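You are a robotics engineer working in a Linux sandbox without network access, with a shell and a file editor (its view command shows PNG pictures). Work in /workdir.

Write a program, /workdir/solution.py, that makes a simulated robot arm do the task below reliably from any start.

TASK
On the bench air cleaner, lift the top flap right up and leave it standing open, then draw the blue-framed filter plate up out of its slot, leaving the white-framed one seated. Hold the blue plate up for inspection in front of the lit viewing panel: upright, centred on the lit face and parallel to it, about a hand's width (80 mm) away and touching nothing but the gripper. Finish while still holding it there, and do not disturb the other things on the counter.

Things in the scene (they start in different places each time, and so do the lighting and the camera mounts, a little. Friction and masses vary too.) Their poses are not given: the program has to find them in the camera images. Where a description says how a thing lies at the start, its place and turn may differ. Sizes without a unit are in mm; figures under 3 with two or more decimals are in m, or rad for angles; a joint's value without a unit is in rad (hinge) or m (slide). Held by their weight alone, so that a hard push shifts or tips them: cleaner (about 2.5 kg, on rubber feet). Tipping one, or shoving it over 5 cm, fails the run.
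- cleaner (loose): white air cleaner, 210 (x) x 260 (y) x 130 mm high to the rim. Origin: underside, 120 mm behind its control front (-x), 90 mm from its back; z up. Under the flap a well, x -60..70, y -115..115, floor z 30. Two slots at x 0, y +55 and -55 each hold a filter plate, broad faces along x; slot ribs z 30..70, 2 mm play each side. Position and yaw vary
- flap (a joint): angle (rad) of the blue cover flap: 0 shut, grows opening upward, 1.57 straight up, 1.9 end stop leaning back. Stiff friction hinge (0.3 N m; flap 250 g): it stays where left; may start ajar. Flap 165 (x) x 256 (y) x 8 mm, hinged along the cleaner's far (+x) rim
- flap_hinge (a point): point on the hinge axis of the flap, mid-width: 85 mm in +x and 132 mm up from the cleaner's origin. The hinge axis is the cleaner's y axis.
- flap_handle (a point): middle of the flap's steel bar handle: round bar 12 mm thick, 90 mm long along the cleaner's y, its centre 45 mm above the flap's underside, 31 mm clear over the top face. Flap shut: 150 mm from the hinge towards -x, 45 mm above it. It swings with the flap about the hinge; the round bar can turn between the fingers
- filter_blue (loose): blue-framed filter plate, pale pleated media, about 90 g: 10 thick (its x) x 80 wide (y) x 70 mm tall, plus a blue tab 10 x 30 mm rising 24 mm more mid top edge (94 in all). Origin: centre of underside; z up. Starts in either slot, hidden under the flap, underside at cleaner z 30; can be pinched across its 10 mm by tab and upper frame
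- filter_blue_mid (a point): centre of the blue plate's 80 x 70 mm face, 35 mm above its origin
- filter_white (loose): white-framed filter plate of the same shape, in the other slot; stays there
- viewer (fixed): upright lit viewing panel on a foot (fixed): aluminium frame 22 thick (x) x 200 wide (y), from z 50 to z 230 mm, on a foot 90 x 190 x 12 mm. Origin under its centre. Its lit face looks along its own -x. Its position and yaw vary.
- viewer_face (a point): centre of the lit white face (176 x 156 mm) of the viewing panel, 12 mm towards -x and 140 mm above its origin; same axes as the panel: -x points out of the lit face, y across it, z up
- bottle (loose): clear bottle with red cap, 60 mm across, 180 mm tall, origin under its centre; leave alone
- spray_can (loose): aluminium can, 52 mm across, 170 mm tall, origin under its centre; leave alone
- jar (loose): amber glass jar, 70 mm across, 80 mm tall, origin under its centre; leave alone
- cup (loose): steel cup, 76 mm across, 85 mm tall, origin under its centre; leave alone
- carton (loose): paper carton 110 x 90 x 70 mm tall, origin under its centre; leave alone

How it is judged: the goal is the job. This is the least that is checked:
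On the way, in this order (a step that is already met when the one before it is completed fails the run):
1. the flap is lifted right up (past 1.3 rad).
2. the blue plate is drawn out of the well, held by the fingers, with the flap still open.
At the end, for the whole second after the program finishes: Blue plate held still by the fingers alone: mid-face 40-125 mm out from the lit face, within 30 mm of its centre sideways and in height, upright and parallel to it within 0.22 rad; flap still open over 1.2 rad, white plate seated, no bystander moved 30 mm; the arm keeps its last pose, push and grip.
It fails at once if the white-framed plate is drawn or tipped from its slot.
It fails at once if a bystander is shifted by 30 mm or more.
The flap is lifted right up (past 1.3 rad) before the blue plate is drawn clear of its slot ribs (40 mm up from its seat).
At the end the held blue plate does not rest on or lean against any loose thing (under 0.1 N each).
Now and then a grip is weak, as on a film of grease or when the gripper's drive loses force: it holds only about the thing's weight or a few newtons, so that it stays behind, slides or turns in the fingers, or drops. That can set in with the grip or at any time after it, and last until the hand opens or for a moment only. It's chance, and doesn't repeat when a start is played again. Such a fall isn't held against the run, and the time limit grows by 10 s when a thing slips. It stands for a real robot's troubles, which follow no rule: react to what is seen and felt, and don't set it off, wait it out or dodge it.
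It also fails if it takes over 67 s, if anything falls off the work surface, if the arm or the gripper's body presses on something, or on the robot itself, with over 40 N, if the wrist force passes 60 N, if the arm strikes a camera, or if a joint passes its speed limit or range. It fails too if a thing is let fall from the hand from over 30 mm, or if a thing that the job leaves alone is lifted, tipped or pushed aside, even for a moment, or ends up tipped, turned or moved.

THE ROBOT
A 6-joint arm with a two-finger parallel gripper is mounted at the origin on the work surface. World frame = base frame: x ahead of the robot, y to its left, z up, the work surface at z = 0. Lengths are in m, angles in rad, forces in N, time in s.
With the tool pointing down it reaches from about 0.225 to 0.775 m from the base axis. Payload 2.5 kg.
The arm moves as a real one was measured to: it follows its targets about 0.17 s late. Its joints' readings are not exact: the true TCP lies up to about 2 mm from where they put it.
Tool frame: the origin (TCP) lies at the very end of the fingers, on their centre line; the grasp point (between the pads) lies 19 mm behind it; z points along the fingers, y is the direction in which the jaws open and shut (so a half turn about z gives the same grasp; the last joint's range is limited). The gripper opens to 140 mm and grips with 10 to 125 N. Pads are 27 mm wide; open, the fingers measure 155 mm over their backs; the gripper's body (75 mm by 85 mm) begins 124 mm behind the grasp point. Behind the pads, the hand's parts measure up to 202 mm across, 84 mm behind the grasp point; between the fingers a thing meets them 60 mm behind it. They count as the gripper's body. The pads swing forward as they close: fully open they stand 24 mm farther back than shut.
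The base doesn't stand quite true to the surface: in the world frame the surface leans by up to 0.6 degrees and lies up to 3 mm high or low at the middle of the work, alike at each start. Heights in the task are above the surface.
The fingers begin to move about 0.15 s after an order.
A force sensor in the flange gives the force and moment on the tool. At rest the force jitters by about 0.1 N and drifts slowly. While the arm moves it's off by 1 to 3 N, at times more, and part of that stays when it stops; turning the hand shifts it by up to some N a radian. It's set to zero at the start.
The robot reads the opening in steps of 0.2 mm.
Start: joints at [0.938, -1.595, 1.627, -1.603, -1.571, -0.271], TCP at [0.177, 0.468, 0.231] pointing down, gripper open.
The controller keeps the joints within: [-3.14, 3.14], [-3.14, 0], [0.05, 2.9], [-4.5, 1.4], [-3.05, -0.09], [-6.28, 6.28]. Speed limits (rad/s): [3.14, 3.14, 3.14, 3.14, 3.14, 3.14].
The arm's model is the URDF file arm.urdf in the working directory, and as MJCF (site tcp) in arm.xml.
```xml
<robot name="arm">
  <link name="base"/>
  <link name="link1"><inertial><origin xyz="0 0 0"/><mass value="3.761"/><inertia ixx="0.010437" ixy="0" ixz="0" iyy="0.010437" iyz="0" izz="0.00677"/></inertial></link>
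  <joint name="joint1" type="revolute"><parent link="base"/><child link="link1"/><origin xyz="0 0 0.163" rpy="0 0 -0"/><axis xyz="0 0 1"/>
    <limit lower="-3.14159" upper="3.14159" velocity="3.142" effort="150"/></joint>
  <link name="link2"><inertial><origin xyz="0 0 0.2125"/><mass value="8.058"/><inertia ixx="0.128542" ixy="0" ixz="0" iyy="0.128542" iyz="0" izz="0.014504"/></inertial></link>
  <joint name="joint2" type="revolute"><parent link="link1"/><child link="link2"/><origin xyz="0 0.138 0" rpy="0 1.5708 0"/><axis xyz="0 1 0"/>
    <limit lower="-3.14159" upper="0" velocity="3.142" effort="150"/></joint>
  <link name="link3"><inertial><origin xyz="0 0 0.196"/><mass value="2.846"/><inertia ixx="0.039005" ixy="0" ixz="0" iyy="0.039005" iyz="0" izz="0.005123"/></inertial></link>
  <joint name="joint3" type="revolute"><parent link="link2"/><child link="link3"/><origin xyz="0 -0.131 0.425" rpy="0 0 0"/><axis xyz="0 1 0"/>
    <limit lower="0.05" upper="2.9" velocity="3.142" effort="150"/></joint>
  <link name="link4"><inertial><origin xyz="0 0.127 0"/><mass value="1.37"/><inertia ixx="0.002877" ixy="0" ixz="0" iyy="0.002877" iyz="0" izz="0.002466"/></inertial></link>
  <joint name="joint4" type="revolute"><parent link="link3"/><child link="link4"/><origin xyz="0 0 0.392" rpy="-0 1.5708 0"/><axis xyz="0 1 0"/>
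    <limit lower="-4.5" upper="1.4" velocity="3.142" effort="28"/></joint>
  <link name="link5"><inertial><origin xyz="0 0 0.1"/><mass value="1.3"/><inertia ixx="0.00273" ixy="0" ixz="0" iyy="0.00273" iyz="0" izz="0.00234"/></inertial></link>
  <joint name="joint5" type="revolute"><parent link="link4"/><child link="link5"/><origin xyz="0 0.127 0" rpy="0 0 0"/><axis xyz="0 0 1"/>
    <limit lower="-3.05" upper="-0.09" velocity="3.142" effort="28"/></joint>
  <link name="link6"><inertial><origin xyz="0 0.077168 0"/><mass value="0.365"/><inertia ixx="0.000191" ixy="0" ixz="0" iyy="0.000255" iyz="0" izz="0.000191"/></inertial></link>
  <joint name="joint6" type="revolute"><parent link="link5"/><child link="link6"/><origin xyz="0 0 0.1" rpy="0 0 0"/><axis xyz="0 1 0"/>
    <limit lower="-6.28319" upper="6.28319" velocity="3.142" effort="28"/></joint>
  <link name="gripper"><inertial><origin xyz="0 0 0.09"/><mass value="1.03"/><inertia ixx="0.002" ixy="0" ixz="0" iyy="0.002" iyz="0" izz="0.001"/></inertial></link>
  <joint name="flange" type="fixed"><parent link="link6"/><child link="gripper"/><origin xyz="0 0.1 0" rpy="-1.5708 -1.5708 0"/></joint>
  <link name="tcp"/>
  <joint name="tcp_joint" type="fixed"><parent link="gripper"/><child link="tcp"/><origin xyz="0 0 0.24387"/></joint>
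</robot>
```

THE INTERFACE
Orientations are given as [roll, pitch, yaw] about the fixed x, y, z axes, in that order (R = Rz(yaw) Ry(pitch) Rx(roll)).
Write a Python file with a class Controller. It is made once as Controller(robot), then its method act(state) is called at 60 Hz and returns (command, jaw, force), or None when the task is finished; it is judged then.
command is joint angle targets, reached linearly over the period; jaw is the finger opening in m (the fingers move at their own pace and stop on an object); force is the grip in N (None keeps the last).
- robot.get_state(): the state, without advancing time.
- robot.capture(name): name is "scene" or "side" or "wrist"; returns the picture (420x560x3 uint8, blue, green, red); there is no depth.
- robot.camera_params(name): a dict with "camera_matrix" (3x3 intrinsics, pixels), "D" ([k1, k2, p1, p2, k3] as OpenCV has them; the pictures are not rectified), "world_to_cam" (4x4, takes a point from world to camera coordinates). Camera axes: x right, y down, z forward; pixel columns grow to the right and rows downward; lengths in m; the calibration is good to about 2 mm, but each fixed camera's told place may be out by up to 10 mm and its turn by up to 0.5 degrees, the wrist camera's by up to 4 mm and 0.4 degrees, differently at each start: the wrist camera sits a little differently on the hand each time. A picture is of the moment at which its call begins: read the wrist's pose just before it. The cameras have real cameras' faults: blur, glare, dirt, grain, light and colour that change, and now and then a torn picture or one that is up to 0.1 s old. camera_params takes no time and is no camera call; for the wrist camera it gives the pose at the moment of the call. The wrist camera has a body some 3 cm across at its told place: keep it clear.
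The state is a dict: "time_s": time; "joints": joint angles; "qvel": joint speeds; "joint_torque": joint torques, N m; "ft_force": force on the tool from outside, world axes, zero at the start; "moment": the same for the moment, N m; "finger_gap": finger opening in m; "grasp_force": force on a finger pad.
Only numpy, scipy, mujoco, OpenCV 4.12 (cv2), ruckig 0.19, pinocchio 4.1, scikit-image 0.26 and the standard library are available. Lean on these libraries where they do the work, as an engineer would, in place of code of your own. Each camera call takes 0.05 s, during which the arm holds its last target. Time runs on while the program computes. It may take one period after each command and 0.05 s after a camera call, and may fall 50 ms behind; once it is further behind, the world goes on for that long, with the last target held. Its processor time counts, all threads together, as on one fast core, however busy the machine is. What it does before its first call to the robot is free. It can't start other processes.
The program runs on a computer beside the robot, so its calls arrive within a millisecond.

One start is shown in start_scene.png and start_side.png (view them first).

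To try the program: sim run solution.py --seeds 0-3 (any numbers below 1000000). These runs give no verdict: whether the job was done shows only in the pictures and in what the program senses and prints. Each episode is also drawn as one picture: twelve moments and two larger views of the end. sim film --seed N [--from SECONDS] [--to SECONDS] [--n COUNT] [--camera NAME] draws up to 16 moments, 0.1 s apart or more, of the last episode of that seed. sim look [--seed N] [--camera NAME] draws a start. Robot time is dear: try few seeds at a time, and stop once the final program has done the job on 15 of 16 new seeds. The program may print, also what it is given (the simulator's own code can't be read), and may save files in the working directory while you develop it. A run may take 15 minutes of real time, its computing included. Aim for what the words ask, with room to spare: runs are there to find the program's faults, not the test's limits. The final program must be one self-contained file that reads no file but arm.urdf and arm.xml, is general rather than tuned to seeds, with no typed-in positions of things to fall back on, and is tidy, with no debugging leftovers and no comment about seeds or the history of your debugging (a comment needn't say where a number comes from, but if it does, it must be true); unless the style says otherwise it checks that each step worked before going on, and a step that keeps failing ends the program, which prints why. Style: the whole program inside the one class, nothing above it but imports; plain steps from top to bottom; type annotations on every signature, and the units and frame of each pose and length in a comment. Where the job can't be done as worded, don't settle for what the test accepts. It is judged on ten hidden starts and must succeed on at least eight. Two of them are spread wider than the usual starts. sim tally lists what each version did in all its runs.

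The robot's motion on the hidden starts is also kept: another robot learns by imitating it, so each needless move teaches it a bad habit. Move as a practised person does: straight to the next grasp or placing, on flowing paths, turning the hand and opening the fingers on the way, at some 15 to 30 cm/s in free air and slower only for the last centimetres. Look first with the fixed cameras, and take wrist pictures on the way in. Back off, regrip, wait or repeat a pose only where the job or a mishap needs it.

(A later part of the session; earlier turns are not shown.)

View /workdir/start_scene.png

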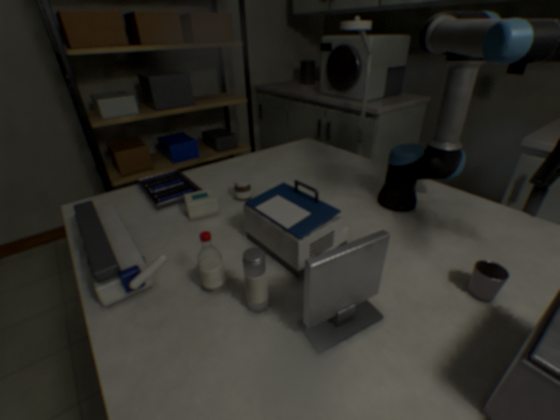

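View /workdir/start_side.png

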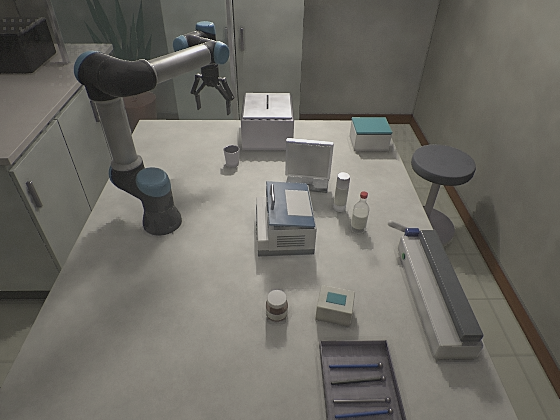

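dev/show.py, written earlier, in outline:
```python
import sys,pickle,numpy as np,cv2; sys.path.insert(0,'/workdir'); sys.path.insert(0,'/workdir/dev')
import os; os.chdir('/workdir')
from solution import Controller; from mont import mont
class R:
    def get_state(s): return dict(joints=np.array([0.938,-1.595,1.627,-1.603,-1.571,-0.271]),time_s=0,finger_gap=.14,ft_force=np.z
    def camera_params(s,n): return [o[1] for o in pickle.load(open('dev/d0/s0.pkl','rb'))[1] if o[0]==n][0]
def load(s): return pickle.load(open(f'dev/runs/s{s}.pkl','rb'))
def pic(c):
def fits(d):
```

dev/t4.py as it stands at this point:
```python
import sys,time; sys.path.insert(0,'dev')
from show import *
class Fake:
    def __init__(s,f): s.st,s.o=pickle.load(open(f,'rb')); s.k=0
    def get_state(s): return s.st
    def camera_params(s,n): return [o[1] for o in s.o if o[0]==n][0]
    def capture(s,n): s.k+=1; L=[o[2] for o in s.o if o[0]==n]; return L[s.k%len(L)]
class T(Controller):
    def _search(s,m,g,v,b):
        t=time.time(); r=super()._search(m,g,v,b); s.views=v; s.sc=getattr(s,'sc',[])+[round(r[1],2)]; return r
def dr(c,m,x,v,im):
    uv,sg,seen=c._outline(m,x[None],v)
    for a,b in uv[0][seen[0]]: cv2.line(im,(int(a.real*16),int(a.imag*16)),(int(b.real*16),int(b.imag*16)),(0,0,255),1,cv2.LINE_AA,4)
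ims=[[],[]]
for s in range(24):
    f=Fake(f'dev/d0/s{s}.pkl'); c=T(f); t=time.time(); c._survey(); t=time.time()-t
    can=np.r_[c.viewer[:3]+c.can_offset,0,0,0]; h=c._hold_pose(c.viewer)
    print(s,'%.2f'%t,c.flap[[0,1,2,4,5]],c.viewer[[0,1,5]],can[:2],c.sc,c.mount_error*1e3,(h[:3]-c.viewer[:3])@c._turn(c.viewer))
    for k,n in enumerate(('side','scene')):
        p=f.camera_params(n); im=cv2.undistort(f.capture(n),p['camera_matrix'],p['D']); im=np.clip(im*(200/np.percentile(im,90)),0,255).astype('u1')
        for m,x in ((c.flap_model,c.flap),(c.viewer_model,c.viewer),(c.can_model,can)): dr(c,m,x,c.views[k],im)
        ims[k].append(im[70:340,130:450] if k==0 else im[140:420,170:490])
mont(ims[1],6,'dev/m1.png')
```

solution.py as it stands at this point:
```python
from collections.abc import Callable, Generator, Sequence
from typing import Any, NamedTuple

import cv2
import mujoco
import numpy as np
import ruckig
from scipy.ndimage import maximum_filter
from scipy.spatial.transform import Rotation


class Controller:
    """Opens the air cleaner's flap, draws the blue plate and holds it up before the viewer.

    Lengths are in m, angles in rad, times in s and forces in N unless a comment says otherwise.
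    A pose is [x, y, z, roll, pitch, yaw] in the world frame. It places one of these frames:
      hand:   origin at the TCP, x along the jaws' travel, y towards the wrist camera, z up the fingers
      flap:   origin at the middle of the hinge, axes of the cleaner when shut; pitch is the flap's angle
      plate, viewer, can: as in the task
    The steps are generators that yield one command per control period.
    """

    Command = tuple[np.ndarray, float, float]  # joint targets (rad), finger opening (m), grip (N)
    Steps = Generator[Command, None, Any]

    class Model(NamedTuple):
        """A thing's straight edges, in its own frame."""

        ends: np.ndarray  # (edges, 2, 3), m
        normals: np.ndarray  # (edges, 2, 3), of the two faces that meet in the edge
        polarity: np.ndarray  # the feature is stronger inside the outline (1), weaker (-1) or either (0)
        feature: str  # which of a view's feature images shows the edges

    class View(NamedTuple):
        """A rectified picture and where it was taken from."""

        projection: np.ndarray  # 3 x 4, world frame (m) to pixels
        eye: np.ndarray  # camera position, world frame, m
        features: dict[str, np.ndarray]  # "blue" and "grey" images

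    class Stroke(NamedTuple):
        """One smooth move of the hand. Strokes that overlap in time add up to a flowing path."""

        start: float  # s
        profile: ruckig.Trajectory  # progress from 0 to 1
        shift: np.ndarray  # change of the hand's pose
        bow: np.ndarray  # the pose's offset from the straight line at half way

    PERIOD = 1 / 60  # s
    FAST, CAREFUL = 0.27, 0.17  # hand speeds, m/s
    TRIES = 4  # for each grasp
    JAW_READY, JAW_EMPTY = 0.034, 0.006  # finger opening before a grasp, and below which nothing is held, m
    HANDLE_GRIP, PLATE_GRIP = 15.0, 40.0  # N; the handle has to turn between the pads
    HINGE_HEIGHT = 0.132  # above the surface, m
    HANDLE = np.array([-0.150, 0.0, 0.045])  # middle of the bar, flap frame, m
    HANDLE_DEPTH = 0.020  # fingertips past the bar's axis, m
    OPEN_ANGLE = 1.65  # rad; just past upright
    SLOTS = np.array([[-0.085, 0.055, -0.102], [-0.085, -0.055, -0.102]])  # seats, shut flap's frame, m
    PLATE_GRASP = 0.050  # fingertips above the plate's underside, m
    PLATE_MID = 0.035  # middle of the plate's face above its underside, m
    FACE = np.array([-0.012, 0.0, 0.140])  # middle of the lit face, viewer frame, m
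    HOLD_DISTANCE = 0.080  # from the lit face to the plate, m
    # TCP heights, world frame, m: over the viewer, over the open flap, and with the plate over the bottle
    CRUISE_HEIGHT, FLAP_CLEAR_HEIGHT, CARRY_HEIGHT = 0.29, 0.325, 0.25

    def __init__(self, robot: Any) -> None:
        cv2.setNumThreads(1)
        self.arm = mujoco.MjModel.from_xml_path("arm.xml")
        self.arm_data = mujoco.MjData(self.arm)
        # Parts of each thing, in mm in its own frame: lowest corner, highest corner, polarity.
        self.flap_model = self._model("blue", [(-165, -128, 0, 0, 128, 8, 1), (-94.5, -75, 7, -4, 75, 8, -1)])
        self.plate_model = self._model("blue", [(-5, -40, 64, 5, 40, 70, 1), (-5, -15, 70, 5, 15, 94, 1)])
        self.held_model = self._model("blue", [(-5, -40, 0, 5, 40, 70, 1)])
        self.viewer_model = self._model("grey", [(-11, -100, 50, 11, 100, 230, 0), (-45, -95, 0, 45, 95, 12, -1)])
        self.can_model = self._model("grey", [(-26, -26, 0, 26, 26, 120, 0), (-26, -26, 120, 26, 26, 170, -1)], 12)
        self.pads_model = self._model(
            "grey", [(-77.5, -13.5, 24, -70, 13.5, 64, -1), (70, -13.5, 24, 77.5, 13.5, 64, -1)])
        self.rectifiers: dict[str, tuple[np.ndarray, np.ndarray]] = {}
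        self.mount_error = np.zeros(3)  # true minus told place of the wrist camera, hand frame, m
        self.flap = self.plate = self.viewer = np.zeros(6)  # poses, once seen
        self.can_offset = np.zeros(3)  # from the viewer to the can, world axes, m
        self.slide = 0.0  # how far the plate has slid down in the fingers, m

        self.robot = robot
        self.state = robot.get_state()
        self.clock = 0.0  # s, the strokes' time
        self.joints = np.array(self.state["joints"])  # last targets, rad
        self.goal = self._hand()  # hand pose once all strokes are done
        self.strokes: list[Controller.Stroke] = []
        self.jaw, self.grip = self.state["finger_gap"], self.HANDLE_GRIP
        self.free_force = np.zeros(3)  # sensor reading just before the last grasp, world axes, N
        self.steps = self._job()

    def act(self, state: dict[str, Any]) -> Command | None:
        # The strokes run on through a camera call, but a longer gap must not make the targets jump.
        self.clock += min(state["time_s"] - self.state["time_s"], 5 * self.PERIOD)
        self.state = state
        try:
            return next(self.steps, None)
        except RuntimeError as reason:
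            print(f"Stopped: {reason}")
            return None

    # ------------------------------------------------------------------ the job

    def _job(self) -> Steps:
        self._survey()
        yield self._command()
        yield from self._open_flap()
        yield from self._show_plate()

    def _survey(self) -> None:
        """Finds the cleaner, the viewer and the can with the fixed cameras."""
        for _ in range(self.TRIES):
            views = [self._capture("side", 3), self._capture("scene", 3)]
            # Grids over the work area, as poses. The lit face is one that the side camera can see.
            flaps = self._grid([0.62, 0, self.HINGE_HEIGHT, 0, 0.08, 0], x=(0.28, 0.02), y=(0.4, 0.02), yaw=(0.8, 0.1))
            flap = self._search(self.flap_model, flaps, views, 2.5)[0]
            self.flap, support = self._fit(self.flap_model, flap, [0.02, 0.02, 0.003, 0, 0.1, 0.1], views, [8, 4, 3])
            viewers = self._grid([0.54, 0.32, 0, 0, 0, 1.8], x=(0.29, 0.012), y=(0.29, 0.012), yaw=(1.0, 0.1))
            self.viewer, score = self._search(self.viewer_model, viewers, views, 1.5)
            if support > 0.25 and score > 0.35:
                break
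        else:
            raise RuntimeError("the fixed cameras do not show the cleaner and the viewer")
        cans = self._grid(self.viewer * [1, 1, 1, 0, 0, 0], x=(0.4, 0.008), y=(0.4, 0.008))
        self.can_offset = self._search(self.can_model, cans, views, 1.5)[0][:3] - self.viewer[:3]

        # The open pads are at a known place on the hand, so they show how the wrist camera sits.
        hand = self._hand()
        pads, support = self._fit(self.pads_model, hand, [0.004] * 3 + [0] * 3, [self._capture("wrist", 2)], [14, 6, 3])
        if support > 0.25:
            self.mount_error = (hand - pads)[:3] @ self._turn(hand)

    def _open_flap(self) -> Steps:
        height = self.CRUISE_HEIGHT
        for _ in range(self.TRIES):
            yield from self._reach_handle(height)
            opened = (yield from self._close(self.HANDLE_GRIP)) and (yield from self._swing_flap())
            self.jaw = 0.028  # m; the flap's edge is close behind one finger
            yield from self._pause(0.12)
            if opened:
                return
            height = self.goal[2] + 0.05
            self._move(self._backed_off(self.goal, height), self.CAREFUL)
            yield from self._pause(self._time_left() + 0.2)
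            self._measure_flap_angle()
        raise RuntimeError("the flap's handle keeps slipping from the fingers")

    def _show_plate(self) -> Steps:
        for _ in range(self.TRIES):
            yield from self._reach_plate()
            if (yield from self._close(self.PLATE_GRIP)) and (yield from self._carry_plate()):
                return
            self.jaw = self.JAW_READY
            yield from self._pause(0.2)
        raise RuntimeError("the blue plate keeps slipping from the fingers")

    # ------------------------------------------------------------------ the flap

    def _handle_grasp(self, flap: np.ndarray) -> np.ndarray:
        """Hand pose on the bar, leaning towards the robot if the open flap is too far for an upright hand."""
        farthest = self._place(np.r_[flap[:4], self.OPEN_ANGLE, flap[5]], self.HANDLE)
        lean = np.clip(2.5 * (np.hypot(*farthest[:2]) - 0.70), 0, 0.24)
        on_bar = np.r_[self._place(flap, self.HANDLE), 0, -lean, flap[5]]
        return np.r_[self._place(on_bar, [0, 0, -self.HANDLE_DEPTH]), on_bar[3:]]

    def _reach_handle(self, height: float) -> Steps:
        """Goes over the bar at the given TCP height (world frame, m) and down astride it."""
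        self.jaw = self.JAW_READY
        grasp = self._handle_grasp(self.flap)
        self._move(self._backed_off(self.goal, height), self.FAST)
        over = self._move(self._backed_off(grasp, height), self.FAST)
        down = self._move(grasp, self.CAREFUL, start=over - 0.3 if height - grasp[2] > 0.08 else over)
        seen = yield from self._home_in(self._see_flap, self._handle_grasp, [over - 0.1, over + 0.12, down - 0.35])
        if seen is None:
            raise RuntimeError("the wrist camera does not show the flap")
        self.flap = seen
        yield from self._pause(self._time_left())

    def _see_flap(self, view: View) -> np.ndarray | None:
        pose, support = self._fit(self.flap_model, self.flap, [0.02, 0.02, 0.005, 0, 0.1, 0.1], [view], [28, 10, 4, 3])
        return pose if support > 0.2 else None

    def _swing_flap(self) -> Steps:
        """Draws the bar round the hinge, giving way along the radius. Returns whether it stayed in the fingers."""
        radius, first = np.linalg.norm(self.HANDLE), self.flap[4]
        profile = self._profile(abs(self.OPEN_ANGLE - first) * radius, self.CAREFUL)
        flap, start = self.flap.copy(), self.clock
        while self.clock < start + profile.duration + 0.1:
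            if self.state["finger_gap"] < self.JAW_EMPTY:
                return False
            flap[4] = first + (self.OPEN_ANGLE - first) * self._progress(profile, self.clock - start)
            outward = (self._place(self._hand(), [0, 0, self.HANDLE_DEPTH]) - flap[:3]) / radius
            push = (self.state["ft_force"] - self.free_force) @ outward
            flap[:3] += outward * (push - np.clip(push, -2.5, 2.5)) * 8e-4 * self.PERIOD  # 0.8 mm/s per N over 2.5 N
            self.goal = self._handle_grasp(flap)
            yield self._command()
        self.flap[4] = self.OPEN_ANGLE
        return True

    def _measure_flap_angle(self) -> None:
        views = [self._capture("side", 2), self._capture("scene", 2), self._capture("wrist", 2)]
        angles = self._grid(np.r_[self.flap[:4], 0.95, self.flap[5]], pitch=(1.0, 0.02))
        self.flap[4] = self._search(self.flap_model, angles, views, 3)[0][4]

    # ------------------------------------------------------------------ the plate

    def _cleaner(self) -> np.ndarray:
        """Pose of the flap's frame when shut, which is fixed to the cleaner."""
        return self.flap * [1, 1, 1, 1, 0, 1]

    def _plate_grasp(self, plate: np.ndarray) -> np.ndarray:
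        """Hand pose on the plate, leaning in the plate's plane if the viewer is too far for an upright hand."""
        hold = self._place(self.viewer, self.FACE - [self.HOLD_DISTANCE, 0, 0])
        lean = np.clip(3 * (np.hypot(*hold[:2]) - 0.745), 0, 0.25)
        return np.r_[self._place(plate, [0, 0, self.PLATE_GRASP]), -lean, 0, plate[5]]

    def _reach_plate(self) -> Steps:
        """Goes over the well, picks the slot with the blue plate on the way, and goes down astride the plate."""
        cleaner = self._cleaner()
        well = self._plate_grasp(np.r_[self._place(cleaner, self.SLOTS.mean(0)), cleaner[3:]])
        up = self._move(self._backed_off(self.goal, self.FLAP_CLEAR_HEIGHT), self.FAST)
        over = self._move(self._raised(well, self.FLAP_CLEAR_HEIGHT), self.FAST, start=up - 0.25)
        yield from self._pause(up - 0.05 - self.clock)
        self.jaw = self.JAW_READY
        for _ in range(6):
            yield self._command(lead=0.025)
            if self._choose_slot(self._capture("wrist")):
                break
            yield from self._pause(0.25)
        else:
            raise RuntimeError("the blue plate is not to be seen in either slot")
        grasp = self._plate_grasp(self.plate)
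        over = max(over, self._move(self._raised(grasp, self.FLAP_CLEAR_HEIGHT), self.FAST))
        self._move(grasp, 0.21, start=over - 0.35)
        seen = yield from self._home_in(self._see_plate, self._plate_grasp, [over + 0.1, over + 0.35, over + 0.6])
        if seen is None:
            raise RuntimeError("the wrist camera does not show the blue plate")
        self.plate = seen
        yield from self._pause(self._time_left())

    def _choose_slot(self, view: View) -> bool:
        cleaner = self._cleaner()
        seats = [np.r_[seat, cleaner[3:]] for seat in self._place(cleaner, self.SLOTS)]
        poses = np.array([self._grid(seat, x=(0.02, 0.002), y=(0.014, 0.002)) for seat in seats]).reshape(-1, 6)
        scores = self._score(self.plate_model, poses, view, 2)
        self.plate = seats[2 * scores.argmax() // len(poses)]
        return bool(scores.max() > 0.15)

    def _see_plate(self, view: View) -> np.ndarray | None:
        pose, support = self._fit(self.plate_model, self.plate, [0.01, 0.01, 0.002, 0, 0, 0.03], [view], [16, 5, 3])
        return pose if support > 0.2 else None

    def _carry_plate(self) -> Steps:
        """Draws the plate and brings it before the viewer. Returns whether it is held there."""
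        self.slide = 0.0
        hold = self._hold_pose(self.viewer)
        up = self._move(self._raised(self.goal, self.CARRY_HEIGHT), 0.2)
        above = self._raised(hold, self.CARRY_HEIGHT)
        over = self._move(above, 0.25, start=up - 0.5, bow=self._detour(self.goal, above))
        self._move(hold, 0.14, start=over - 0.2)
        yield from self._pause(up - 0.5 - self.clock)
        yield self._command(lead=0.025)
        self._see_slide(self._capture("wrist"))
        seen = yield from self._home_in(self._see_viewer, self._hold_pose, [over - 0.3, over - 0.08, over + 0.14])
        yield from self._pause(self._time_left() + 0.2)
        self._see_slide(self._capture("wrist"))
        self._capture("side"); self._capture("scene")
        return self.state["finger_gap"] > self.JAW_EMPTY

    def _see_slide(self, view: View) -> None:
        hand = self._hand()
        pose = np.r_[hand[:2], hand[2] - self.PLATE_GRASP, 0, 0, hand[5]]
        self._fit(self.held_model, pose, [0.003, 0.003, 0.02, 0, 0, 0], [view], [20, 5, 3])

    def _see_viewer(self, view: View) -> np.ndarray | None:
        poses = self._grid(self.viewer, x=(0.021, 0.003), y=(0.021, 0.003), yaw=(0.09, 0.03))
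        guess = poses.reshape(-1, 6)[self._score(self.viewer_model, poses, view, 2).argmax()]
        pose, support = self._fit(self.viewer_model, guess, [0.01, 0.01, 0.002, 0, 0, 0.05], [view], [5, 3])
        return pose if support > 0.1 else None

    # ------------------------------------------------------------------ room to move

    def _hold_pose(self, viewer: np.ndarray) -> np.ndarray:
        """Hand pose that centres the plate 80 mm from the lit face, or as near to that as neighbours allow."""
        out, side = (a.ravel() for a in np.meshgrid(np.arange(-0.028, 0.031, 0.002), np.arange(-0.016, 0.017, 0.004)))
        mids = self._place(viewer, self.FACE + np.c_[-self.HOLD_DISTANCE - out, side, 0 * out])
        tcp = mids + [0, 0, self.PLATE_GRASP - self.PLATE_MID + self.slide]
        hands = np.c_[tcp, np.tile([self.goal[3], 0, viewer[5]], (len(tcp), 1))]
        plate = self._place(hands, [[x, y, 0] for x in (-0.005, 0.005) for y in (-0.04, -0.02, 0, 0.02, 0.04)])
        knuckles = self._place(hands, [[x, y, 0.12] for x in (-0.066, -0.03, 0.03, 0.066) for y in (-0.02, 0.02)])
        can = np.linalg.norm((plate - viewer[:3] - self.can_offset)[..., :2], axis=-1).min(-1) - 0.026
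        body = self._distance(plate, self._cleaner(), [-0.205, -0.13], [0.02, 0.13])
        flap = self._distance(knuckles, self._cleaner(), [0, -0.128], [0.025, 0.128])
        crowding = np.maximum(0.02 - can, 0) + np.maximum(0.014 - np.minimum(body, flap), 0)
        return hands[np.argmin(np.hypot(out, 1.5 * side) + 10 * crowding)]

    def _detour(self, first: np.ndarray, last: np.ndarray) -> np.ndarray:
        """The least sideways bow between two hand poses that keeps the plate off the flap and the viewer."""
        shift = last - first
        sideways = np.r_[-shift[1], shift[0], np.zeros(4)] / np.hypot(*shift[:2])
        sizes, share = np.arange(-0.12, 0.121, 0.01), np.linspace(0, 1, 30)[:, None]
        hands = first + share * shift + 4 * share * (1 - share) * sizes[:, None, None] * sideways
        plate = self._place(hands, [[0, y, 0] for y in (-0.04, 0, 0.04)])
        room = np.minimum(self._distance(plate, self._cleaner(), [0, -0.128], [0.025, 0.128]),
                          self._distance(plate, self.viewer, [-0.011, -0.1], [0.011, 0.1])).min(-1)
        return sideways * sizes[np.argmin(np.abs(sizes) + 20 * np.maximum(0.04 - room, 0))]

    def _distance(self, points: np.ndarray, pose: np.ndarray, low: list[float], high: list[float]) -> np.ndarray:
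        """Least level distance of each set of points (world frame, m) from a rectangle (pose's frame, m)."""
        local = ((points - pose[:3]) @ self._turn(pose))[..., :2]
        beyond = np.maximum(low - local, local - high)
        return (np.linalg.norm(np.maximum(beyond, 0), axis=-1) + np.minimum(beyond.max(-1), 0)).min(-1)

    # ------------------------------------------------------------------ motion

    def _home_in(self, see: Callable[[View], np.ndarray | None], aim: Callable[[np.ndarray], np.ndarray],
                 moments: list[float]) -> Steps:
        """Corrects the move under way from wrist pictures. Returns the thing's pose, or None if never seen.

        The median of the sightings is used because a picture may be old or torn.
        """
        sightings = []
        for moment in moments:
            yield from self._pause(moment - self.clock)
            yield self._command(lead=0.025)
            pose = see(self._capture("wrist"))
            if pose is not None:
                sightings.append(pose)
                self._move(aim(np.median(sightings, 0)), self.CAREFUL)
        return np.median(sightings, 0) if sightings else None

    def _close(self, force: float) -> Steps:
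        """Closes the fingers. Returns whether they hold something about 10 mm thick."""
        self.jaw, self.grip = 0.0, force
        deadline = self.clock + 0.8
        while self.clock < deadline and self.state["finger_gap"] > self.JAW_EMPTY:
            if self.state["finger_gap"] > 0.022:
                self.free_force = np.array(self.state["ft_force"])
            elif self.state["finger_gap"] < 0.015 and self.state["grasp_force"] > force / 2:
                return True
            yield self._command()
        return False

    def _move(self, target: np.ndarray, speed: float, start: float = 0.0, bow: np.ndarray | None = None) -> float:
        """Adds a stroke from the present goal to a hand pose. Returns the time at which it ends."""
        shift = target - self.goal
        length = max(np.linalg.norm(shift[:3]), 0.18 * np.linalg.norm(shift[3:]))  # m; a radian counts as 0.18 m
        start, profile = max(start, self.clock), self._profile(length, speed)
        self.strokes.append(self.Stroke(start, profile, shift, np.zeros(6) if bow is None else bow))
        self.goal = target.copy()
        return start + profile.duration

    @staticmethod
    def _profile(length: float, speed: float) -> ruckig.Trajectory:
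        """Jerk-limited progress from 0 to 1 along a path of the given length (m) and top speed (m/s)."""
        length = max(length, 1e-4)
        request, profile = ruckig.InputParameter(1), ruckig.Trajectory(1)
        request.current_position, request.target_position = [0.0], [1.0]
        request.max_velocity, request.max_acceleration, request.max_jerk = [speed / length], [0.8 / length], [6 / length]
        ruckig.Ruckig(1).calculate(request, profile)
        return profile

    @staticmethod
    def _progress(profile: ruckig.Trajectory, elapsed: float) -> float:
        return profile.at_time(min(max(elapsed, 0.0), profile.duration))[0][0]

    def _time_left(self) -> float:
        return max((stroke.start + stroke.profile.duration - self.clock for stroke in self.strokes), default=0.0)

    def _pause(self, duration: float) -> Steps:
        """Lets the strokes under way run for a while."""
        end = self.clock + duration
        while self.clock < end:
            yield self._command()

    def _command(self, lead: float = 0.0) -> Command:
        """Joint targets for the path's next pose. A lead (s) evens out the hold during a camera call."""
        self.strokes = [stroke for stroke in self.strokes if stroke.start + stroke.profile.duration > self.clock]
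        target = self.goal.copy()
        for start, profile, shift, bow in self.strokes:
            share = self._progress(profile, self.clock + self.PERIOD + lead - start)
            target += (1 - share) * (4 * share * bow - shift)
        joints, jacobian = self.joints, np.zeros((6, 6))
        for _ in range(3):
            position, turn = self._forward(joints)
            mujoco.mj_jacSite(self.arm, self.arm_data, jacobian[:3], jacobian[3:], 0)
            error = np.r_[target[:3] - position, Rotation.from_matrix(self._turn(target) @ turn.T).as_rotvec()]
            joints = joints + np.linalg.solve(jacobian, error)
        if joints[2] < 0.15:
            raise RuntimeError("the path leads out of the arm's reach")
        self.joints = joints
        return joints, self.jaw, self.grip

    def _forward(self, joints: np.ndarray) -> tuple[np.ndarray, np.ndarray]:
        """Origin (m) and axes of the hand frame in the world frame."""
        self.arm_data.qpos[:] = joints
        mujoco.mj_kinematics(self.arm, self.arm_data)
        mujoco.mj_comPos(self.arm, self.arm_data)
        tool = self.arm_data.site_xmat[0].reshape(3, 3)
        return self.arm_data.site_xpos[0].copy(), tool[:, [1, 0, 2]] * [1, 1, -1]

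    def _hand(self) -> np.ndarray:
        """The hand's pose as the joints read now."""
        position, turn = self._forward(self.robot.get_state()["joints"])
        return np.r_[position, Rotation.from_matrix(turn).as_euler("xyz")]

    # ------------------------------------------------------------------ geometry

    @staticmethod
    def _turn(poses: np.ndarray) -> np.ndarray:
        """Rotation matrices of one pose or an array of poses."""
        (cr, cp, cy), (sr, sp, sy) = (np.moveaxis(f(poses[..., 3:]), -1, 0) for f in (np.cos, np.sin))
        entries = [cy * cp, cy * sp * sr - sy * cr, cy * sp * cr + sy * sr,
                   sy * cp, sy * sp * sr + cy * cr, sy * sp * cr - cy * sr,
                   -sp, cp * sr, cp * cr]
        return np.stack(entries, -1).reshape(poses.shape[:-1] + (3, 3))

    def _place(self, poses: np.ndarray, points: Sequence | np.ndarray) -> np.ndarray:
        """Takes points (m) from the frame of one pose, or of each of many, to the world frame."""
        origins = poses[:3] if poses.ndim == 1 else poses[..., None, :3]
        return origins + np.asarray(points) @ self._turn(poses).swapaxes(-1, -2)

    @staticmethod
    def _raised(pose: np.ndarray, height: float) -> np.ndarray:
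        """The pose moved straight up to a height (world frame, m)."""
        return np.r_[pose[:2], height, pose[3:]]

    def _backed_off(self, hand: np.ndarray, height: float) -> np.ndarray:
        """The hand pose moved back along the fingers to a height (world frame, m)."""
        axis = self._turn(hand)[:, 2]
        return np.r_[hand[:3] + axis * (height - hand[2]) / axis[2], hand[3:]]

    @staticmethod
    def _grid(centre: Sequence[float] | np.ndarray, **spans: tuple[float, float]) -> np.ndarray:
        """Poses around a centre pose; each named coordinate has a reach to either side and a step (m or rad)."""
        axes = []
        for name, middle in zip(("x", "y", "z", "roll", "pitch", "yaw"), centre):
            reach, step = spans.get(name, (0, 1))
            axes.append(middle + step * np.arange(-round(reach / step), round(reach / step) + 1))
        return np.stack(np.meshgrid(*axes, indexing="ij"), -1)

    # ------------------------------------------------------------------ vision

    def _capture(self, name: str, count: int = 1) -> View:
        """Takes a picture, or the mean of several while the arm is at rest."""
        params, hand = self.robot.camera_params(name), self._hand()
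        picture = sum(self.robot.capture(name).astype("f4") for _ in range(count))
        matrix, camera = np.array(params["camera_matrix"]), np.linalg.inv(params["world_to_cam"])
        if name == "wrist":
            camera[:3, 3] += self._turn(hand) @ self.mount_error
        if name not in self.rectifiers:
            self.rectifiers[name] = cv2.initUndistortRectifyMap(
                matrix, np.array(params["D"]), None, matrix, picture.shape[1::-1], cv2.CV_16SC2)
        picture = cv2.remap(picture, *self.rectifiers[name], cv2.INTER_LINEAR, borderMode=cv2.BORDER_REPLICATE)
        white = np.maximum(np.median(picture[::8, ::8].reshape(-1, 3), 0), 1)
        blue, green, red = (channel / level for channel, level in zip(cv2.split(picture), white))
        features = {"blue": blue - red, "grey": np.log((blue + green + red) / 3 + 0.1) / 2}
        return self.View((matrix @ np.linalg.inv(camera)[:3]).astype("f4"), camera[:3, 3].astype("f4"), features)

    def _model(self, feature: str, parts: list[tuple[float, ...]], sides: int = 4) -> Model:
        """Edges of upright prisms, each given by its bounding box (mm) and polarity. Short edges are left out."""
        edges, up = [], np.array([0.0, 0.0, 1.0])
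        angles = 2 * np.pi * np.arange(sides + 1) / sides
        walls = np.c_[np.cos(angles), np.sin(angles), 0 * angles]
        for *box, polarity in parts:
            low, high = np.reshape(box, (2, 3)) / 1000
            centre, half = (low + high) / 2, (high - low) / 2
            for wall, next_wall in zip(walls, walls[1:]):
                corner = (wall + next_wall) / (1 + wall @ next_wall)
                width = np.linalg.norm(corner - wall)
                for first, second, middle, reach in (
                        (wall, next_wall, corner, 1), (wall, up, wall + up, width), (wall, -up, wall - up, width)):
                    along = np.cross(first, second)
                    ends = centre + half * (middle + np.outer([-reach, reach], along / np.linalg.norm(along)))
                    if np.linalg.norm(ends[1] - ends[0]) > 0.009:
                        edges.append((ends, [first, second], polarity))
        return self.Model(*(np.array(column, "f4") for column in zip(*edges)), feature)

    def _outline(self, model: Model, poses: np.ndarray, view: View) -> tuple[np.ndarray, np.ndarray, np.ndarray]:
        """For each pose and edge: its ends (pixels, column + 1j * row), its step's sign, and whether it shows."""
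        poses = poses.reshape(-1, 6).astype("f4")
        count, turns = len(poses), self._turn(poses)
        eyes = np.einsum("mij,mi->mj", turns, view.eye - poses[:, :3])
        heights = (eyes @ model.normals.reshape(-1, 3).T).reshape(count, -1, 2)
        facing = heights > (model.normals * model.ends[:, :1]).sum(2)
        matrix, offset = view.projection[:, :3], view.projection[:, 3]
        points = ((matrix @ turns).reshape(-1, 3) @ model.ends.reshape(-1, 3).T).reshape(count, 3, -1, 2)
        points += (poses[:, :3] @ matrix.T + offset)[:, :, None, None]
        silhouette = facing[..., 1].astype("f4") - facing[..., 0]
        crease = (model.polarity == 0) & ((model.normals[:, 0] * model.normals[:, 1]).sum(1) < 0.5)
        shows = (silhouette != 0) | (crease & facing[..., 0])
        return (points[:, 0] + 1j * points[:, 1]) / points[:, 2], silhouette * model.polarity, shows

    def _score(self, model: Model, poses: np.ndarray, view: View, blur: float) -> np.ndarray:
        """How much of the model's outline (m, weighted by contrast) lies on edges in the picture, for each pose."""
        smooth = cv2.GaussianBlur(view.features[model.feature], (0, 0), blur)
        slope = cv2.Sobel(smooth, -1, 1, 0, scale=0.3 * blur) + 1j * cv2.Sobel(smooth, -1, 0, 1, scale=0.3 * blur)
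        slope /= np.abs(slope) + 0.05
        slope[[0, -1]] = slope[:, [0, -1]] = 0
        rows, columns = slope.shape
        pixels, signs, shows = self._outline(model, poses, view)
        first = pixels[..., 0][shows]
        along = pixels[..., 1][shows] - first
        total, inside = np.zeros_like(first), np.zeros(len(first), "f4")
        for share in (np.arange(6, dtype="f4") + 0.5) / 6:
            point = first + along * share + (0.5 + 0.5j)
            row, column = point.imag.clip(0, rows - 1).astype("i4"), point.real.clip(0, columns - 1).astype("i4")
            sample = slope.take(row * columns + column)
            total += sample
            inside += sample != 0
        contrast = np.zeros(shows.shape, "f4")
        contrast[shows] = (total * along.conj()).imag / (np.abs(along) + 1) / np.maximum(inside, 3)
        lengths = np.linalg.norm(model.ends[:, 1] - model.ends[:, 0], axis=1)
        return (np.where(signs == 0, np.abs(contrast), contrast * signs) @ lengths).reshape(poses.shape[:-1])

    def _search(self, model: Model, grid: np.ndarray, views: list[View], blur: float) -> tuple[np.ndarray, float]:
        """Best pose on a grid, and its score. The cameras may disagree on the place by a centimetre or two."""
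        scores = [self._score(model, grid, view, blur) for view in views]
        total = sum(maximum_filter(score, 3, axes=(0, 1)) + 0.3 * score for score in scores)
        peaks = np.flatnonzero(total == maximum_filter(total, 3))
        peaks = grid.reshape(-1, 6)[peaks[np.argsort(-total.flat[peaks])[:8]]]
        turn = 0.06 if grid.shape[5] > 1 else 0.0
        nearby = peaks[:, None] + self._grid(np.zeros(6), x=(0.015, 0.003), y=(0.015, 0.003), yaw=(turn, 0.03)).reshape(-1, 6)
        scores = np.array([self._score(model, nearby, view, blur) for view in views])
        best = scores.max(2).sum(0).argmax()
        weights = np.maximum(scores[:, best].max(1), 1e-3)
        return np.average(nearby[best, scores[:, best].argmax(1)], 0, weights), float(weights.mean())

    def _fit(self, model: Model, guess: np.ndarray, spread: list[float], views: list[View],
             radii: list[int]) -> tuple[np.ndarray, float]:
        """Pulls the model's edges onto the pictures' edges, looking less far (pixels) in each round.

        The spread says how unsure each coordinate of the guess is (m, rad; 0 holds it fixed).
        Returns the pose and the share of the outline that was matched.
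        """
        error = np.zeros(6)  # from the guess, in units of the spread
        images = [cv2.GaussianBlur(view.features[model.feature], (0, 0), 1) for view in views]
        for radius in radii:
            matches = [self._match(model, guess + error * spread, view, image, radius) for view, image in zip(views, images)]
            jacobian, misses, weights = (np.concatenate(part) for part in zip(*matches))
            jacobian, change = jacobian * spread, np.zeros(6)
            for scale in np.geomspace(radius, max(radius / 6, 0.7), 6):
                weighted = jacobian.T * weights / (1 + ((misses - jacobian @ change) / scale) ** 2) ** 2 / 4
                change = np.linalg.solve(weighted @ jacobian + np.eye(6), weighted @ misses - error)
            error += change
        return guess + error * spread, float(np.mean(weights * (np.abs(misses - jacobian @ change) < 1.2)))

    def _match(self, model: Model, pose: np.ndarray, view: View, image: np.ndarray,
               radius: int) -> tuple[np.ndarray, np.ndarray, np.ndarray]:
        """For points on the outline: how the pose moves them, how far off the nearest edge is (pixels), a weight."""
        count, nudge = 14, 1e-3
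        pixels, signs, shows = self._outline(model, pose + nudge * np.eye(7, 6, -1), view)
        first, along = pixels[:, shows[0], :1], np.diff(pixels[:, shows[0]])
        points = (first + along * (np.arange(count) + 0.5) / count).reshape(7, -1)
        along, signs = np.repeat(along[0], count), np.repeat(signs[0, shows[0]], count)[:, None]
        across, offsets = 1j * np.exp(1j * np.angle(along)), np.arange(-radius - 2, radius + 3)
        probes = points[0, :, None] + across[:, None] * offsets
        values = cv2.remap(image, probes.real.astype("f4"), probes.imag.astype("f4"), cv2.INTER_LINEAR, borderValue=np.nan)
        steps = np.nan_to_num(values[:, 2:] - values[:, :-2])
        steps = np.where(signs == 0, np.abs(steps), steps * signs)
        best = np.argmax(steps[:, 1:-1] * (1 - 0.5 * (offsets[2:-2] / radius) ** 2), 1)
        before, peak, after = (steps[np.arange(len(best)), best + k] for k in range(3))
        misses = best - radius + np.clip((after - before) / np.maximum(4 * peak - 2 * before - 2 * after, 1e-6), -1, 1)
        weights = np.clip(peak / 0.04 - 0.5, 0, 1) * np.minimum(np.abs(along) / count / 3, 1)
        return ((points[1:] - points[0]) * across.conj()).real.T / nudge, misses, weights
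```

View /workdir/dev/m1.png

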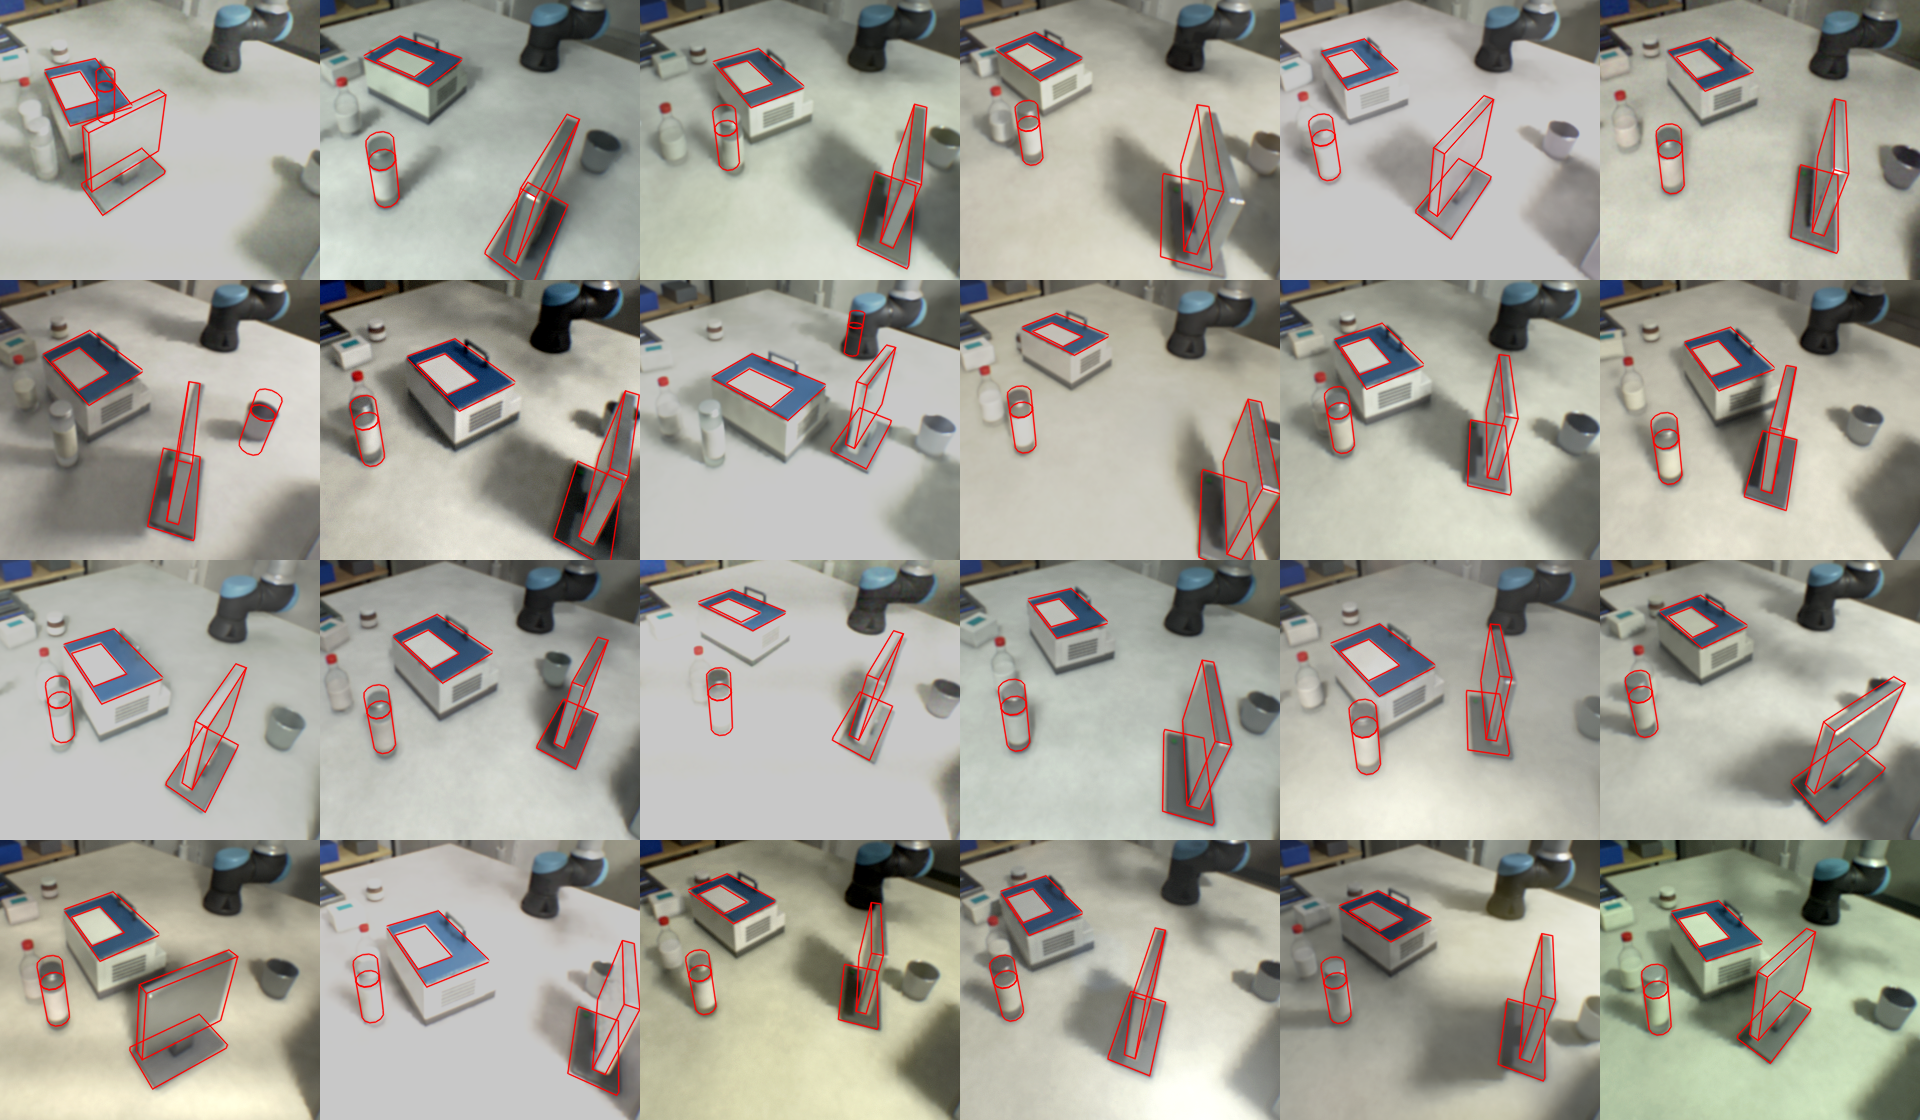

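```bash
cd /workdir; python3 - <<'E'
s=open('solution.py').read()
s=s.replace("""        cans = self._grid(self.viewer * [1, 1, 1, 0, 0, 0], x=(0.4, 0.008), y=(0.4, 0.008))
        self.can_offset = self._search(self.can_model, cans, views, 1.5)[0][:3] - self.viewer[:3]
""","""        cans = self._grid(np.r_[self._place(self.viewer, [-0.12, 0, 0]), 0, 0, 0], x=(0.1, 0.006), y=(0.1, 0.006))
        free = np.minimum(self._distance(cans[..., None, :3], self._cleaner(), [-0.205, -0.13], [0.02, 0.13]),
                          self._distance(cans[..., None, :3], self.viewer, [-0.045, -0.1], [0.045, 0.1])) > 0.026
        can, score = self._search(self.can_model, cans, views, 1.5, free)
        self.can_offset = can[:3] - self.viewer[:3]
""")
s=s.replace("views: list[View], blur: float) -> tuple[np.ndarray, float]:\n        \"\"\"Best","views: list[View], blur: float,\n                allowed: np.ndarray | bool = True) -> tuple[np.ndarray, float]:\n        \"\"\"Best")
s=s.replace("total = sum(maximum_filter(score, 3, axes=(0, 1)) + 0.3 * score for score in scores)","total = allowed * sum(maximum_filter(score, 3, axes=(0, 1)) + 0.3 * score for score in scores)")
s=s.replace("x=(0.015, 0.003), y=(0.015, 0.003), yaw=(turn","x=(0.018, 0.003), y=(0.018, 0.003), yaw=(turn")
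open('solution.py','w').write(s)
E
sed -i 's/def _search(s,m,g,v,b):/def _search(s,m,g,v,*b):/; s/super()._search(m,g,v,b)/super()._search(m,g,v,*b)/' dev/t4.py
cat >> dev/t4.py <<'E'
E
python3 dev/t4.py | cut -c1-150
cat > dev/t5.py <<'E'
import sys,time; sys.path.insert(0,'dev')
from show import *
class Rep:
    def __init__(s,c): s.c=c
    def get_state(s): return s.c['st']
    def camera_params(s,n): return s.c['p']
    def capture(s,n): return s.c['im']
def mkview(C,c): C.robot=Rep(c); C.state=c['st']; return C._capture(c['name'])
if __name__=='__main__':
  for s in (1,42,65):
    d=pickle.load(open(f'dev/runs_v1/s{s}.pkl','rb')); K=d['caps']; C.mount_error=d['vars']['mount_error']
    six=lambda x: np.r_[x[:3],0,x[4],x[3]]
    C.flap=six(K[0]['fits'][0][2]); C.viewer=six((K[0]['fits'][1][2]+K[1]['fits'][1][2])/2); print(C.flap,C.viewer)
    for i in (3,4,5): print(C._fit(C.flap_model,C.flap,[0.02, 0.02, 0.005, 0, 0.1, 0.1],[mkview(C,K[i])],[28,10,4,3]), K[i]['fits'][0][2])
    for i in (11,12,13): print(C._see_viewer(mkview(C,K[i])))
    for i in (10,11,12,13,14):
        v=mkview(C,K[i]); h=C._hand(); p=np.r_[h[:2],h[2]-.05,0,0,h[5]]; x,q=C._fit(C.held_model,p,[.003,.003,.02,0,0,0],[v],[20,5,3]); print((x-p)[:3]@C._turn(h)*1e3,q)
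E
python3 dev/t5.py
```

```text
0 0.61 [ 0.6955 -0.0654  0.134   0.0068 -0.2375] [0.654  0.1791 1.53  ] [ 0.7679 -0.0399] [0.87, 0.78, 0.22] [ 0.163   2.8101 -1.4004] [-0.072  0.    
1 0.57 [ 0.5957 -0.1255  0.1292  0.0281  0.2272] [0.6116 0.3722 1.826 ] [0.6414 0.163 ] [1.0, 1.01, 0.15] [ 3.7487  2.5556 -1.2443] [-0.092  0.     0.
2 0.65 [ 0.613  -0.0581  0.1328  0.0113 -0.1738] [0.5355 0.416  1.97  ] [0.5994 0.3634] [0.81, 0.96, 0.19] [-0.1588  3.5949 -0.0725] [-0.122  0.016  0
3 0.55 [ 0.6327 -0.2194  0.1316  0.0449  0.0553] [0.5742 0.3802 2.2422] [0.6337 0.2376] [0.93, 0.77, 0.18] [ 0.7239  1.0626 -2.9035] [-0.092  0.     0
4 0.54 [ 0.6173 -0.1966  0.1336  0.0641 -0.2025] [0.591  0.2959 1.7456] [0.6537 0.2405] [0.84, 0.75, 0.2] [0.4861 0.4023 1.8871] [-0.114  0.004  0.155
5 0.57 [ 0.5759 -0.1529  0.1334  0.08   -0.1136] [0.5326 0.3335 2.1554] [0.5217 0.1298] [0.96, 0.9, 0.15] [ 0.004  -1.8181  1.0983] [-0.092  0.     0.
6 0.51 [ 0.6884 -0.041   0.1344  0.1641 -0.0548] [0.6221 0.311  2.1674] [0.7784 0.1095] [0.91, 0.93, 0.23] [-0.4044  1.2655 -3.3984] [-0.092 -0.     0
7 0.50 [ 0.6031  0.0328  0.1325  0.0425 -0.1299] [0.5114 0.4326 1.8677] [0.5807 0.3724] [0.91, 0.94, 0.17] [ 1.3106  1.2281 -2.139 ] [-0.122  0.016  0
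8 0.47 [0.6443 0.0618 0.1286 0.0004 0.1402] [0.421  0.2701 1.77  ] [0.5258 0.1914] [0.94, 0.73, 0.18] [ 1.9331  1.8018 -0.2966] [-0.086  0.     0.155]
9 0.52 [ 0.5281 -0.1884  0.1306 -0.0002  0.1474] [0.5226 0.4537 2.1   ] [0.5678 0.3906] [0.91, 0.85, 0.2] [-0.8325  0.9024 -1.0464] [-0.122  0.004  0.
10 0.53 [ 0.6654 -0.0755  0.1337  0.0997 -0.1772] [0.5056 0.3033 2.2446] [0.5752 0.1503] [0.92, 0.89, 0.21] [3.5135 2.7697 1.43  ] [-0.092  0.     0.1
11 0.60 [ 0.5679 -0.0297  0.1346  0.1105 -0.2332] [0.571  0.271  2.1398] [0.5781 0.1849] [0.77, 0.83, 0.21] [-1.0487  3.8906  0.5237] [-0.122 -0.016  
12 0.55 [ 0.6852  0.0099  0.1322  0.0483 -0.1639] [0.5544 0.3272 1.8321] [0.5763 0.1917] [0.94, 0.73, 0.15] [ 1.4949 -0.1423 -3.4704] [-0.086  0.     
13 0.57 [ 0.6066 -0.0018  0.1329  0.1313 -0.1142] [0.407  0.365  1.7565] [0.4705 0.3185] [0.92, 1.04, 0.23] [-1.4389  0.8084 -2.1701] [-0.106  0.004  
14 0.56 [ 0.5459 -0.1936  0.1291 -0.0464  0.1842] [0.4395 0.2961 1.8551] [0.4982 0.2492] [0.87, 0.97, 0.19] [ 0.1568  2.7628 -0.8213] [-0.112  0.004  
15 0.61 [ 0.5386 -0.1834  0.1324  0.0573 -0.2278] [0.537  0.3684 2.2   ] [0.5799 0.3313] [0.94, 0.9, 0.14] [ 4.5902  0.7163 -3.5298] [-0.106 -0.     0
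16 0.62 [ 0.7068 -0.0076  0.1291  0.0359 -0.0727] [0.4864 0.2549 2.2829] [0.5989 0.1401] [0.95, 0.9, 0.17] [ 1.5244  3.312  -2.5609] [-0.092  0.     0
17 0.58 [ 0.5682 -0.1405  0.1314  0.06   -0.0856] [0.5411 0.4076 1.43  ] [0.468  0.2086] [0.93, 0.93, 0.18] [ 1.059  -1.5915 -3.746 ] [-0.092  0.     
18 0.61 [ 0.6458 -0.0281  0.1339  0.1156 -0.2167] [0.627  0.3104 1.3468] [0.6246 0.1845] [0.91, 0.82, 0.25] [ 0.1546  3.09   -4.0282] [-0.072  0.     
19 0.51 [ 0.677   0.0309  0.1332  0.0412 -0.2129] [0.441  0.4367 1.9534] [0.4979 0.3312] [0.91, 0.9, 0.19] [ 2.7073  1.4107 -1.1043] [-0.068  0.     0
20 0.49 [ 0.5964 -0.1917  0.1327  0.0299  0.019 ] [0.4305 0.2689 2.13  ] [0.4855 0.2202] [0.85, 0.9, 0.2] [ 0.7213 -0.1079 -2.6545] [-0.122  0.     0.
21 0.56 [ 0.6463 -0.1723  0.1326  0.0763 -0.2029] [0.591  0.2758 2.03  ] [0.5745 0.064 ] [0.91, 0.93, 0.17] [ 0.4494 -0.1631 -0.9174] [-0.092  0.     
22 0.58 [ 0.5997 -0.1021  0.1336 -0.0161  0.0777] [0.4646 0.3753 2.0663] [0.5889 0.3687] [0.88, 0.87, 0.17] [0.002  2.4743 0.7496] [-0.092 -0.     0.1
23 0.54 [ 0.6006 -0.0438  0.1302  0.0119 -0.2059] [0.54  0.251 1.745] [0.6031 0.1926] [0.98, 0.7, 0.23] [ 0.265   1.9045 -3.3353] [-0.118 -0.     0.15
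[ 0.5957 -0.1256  0.1292  0.      0.0279  0.2244] [0.6129 0.3718 0.     0.     0.     1.8153]
(array([ 0.5913, -0.1245,  0.1284,  0.    ,  0.0412,  0.2174]), 0.6992351412773132) [ 0.5914 -0.1237  0.1276  0.2213  0.0449]
(array([ 0.5907, -0.1232,  0.1294,  0.    ,  0.0692,  0.2193]), 0.7410714030265808) [ 0.5907 -0.1231  0.1288  0.2198  0.0741]
(array([ 0.5908, -0.1229,  0.1304,  0.    ,  0.0597,  0.2177]), 0.4642857015132904) [ 0.5908 -0.1229  0.1304  0.2177  0.0607]
[ 0.6059  0.3806 -0.      0.      0.      1.7847]
[0.6183 0.3835 0.0001 0.     0.     1.7924]
[ 0.618   0.3828 -0.0007  0.      0.      1.8084]
[ 0.1     0.3275 -0.2428] 0.4058432877063751
[-1.7573  0.1205 -0.3046] 0.2679890990257263
[-2.2444  0.1803 -0.1887] 0.25973883271217346
[-2.1521  0.1682 -0.0521] 0.2632750868797302
[-2.0382  0.172  -0.3457] 0.30838680267333984
[ 0.6169 -0.1727  0.1378  0.      0.1992  0.1046] [0.5397 0.4707 0.     0.     0.     1.5998]
(array([ 0.6139, -0.1775,  0.1284,  0.    ,  0.0936,  0.0887]), 0.5913485884666443) [ 0.614  -0.1774  0.1272  0.0897  0.1012]
(array([ 0.6134, -0.1759,  0.1298,  0.    ,  0.119 ,  0.0956]), 0.695280909538269) [ 0.6133 -0.1757  0.1285  0.0972  0.1276]
(array([ 0.6134, -0.1761,  0.1306,  0.    ,  0.1197,  0.0935]), 0.4464285671710968) [ 0.6134 -0.1761  0.1302  0.0926  0.1188]
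[ 0.5344  0.4609 -0.0003  0.      0.      1.5583]
[ 0.5348  0.4624 -0.0005  0.      0.      1.5916]
[0.534  0.4608 0.     0.     0.     1.5263]
[-0.1653 -0.6451 -1.6208] 0.4619300365447998
[ 0.0578 -0.7644 -1.2786] 0.4612828195095062
[ 0.0867 -0.7139 -1.0799] 0.48549792170524597
[ 0.0927 -0.6747 -0.953 ] 0.4853634536266327
[-0.0923 -0.8502 -1.6566] 0.45013001561164856
[ 0.6476 -0.1198  0.13    0.     -0.0522 -0.1337] [0.6667 0.2126 0.     0.     0.     2.2593]
(array([ 0.6573, -0.1182,  0.1296,  0.    , -0.047 , -0.149 ]), 0.6875) [ 0.6574 -0.1181  0.1292 -0.1483 -0.0448]
(array([ 0.6544, -0.1112,  0.1305,  0.    , -0.0168, -0.1465]), 0.5471879839897156) [ 0.6544 -0.1111  0.1303 -0.1458 -0.0157]
(array([ 0.6539, -0.1119,  0.132 ,  0.    , -0.0341, -0.1453]), 0.4285714328289032) [ 0.6539 -0.1119  0.132  -0.1456 -0.0347]
[ 0.6696  0.225  -0.0001  0.      0.      2.1634]
[ 0.6704  0.2249 -0.0003  0.      0.      2.1609]
[ 0.6685  0.228  -0.0006  0.      0.      2.1584]
[-0.6308  0.0009 -0.5292] 0.40199247002601624
[-0.0767  0.1047 -0.4808] 0.43802130222320557
[-0.0886 -0.0045 -0.8308] 0.4367753565311432
[-0.1327 -0.0324 -0.9889] 0.4351929724216461
[-0.2595 -0.1831 -1.1139] 0.4209229648113251
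```

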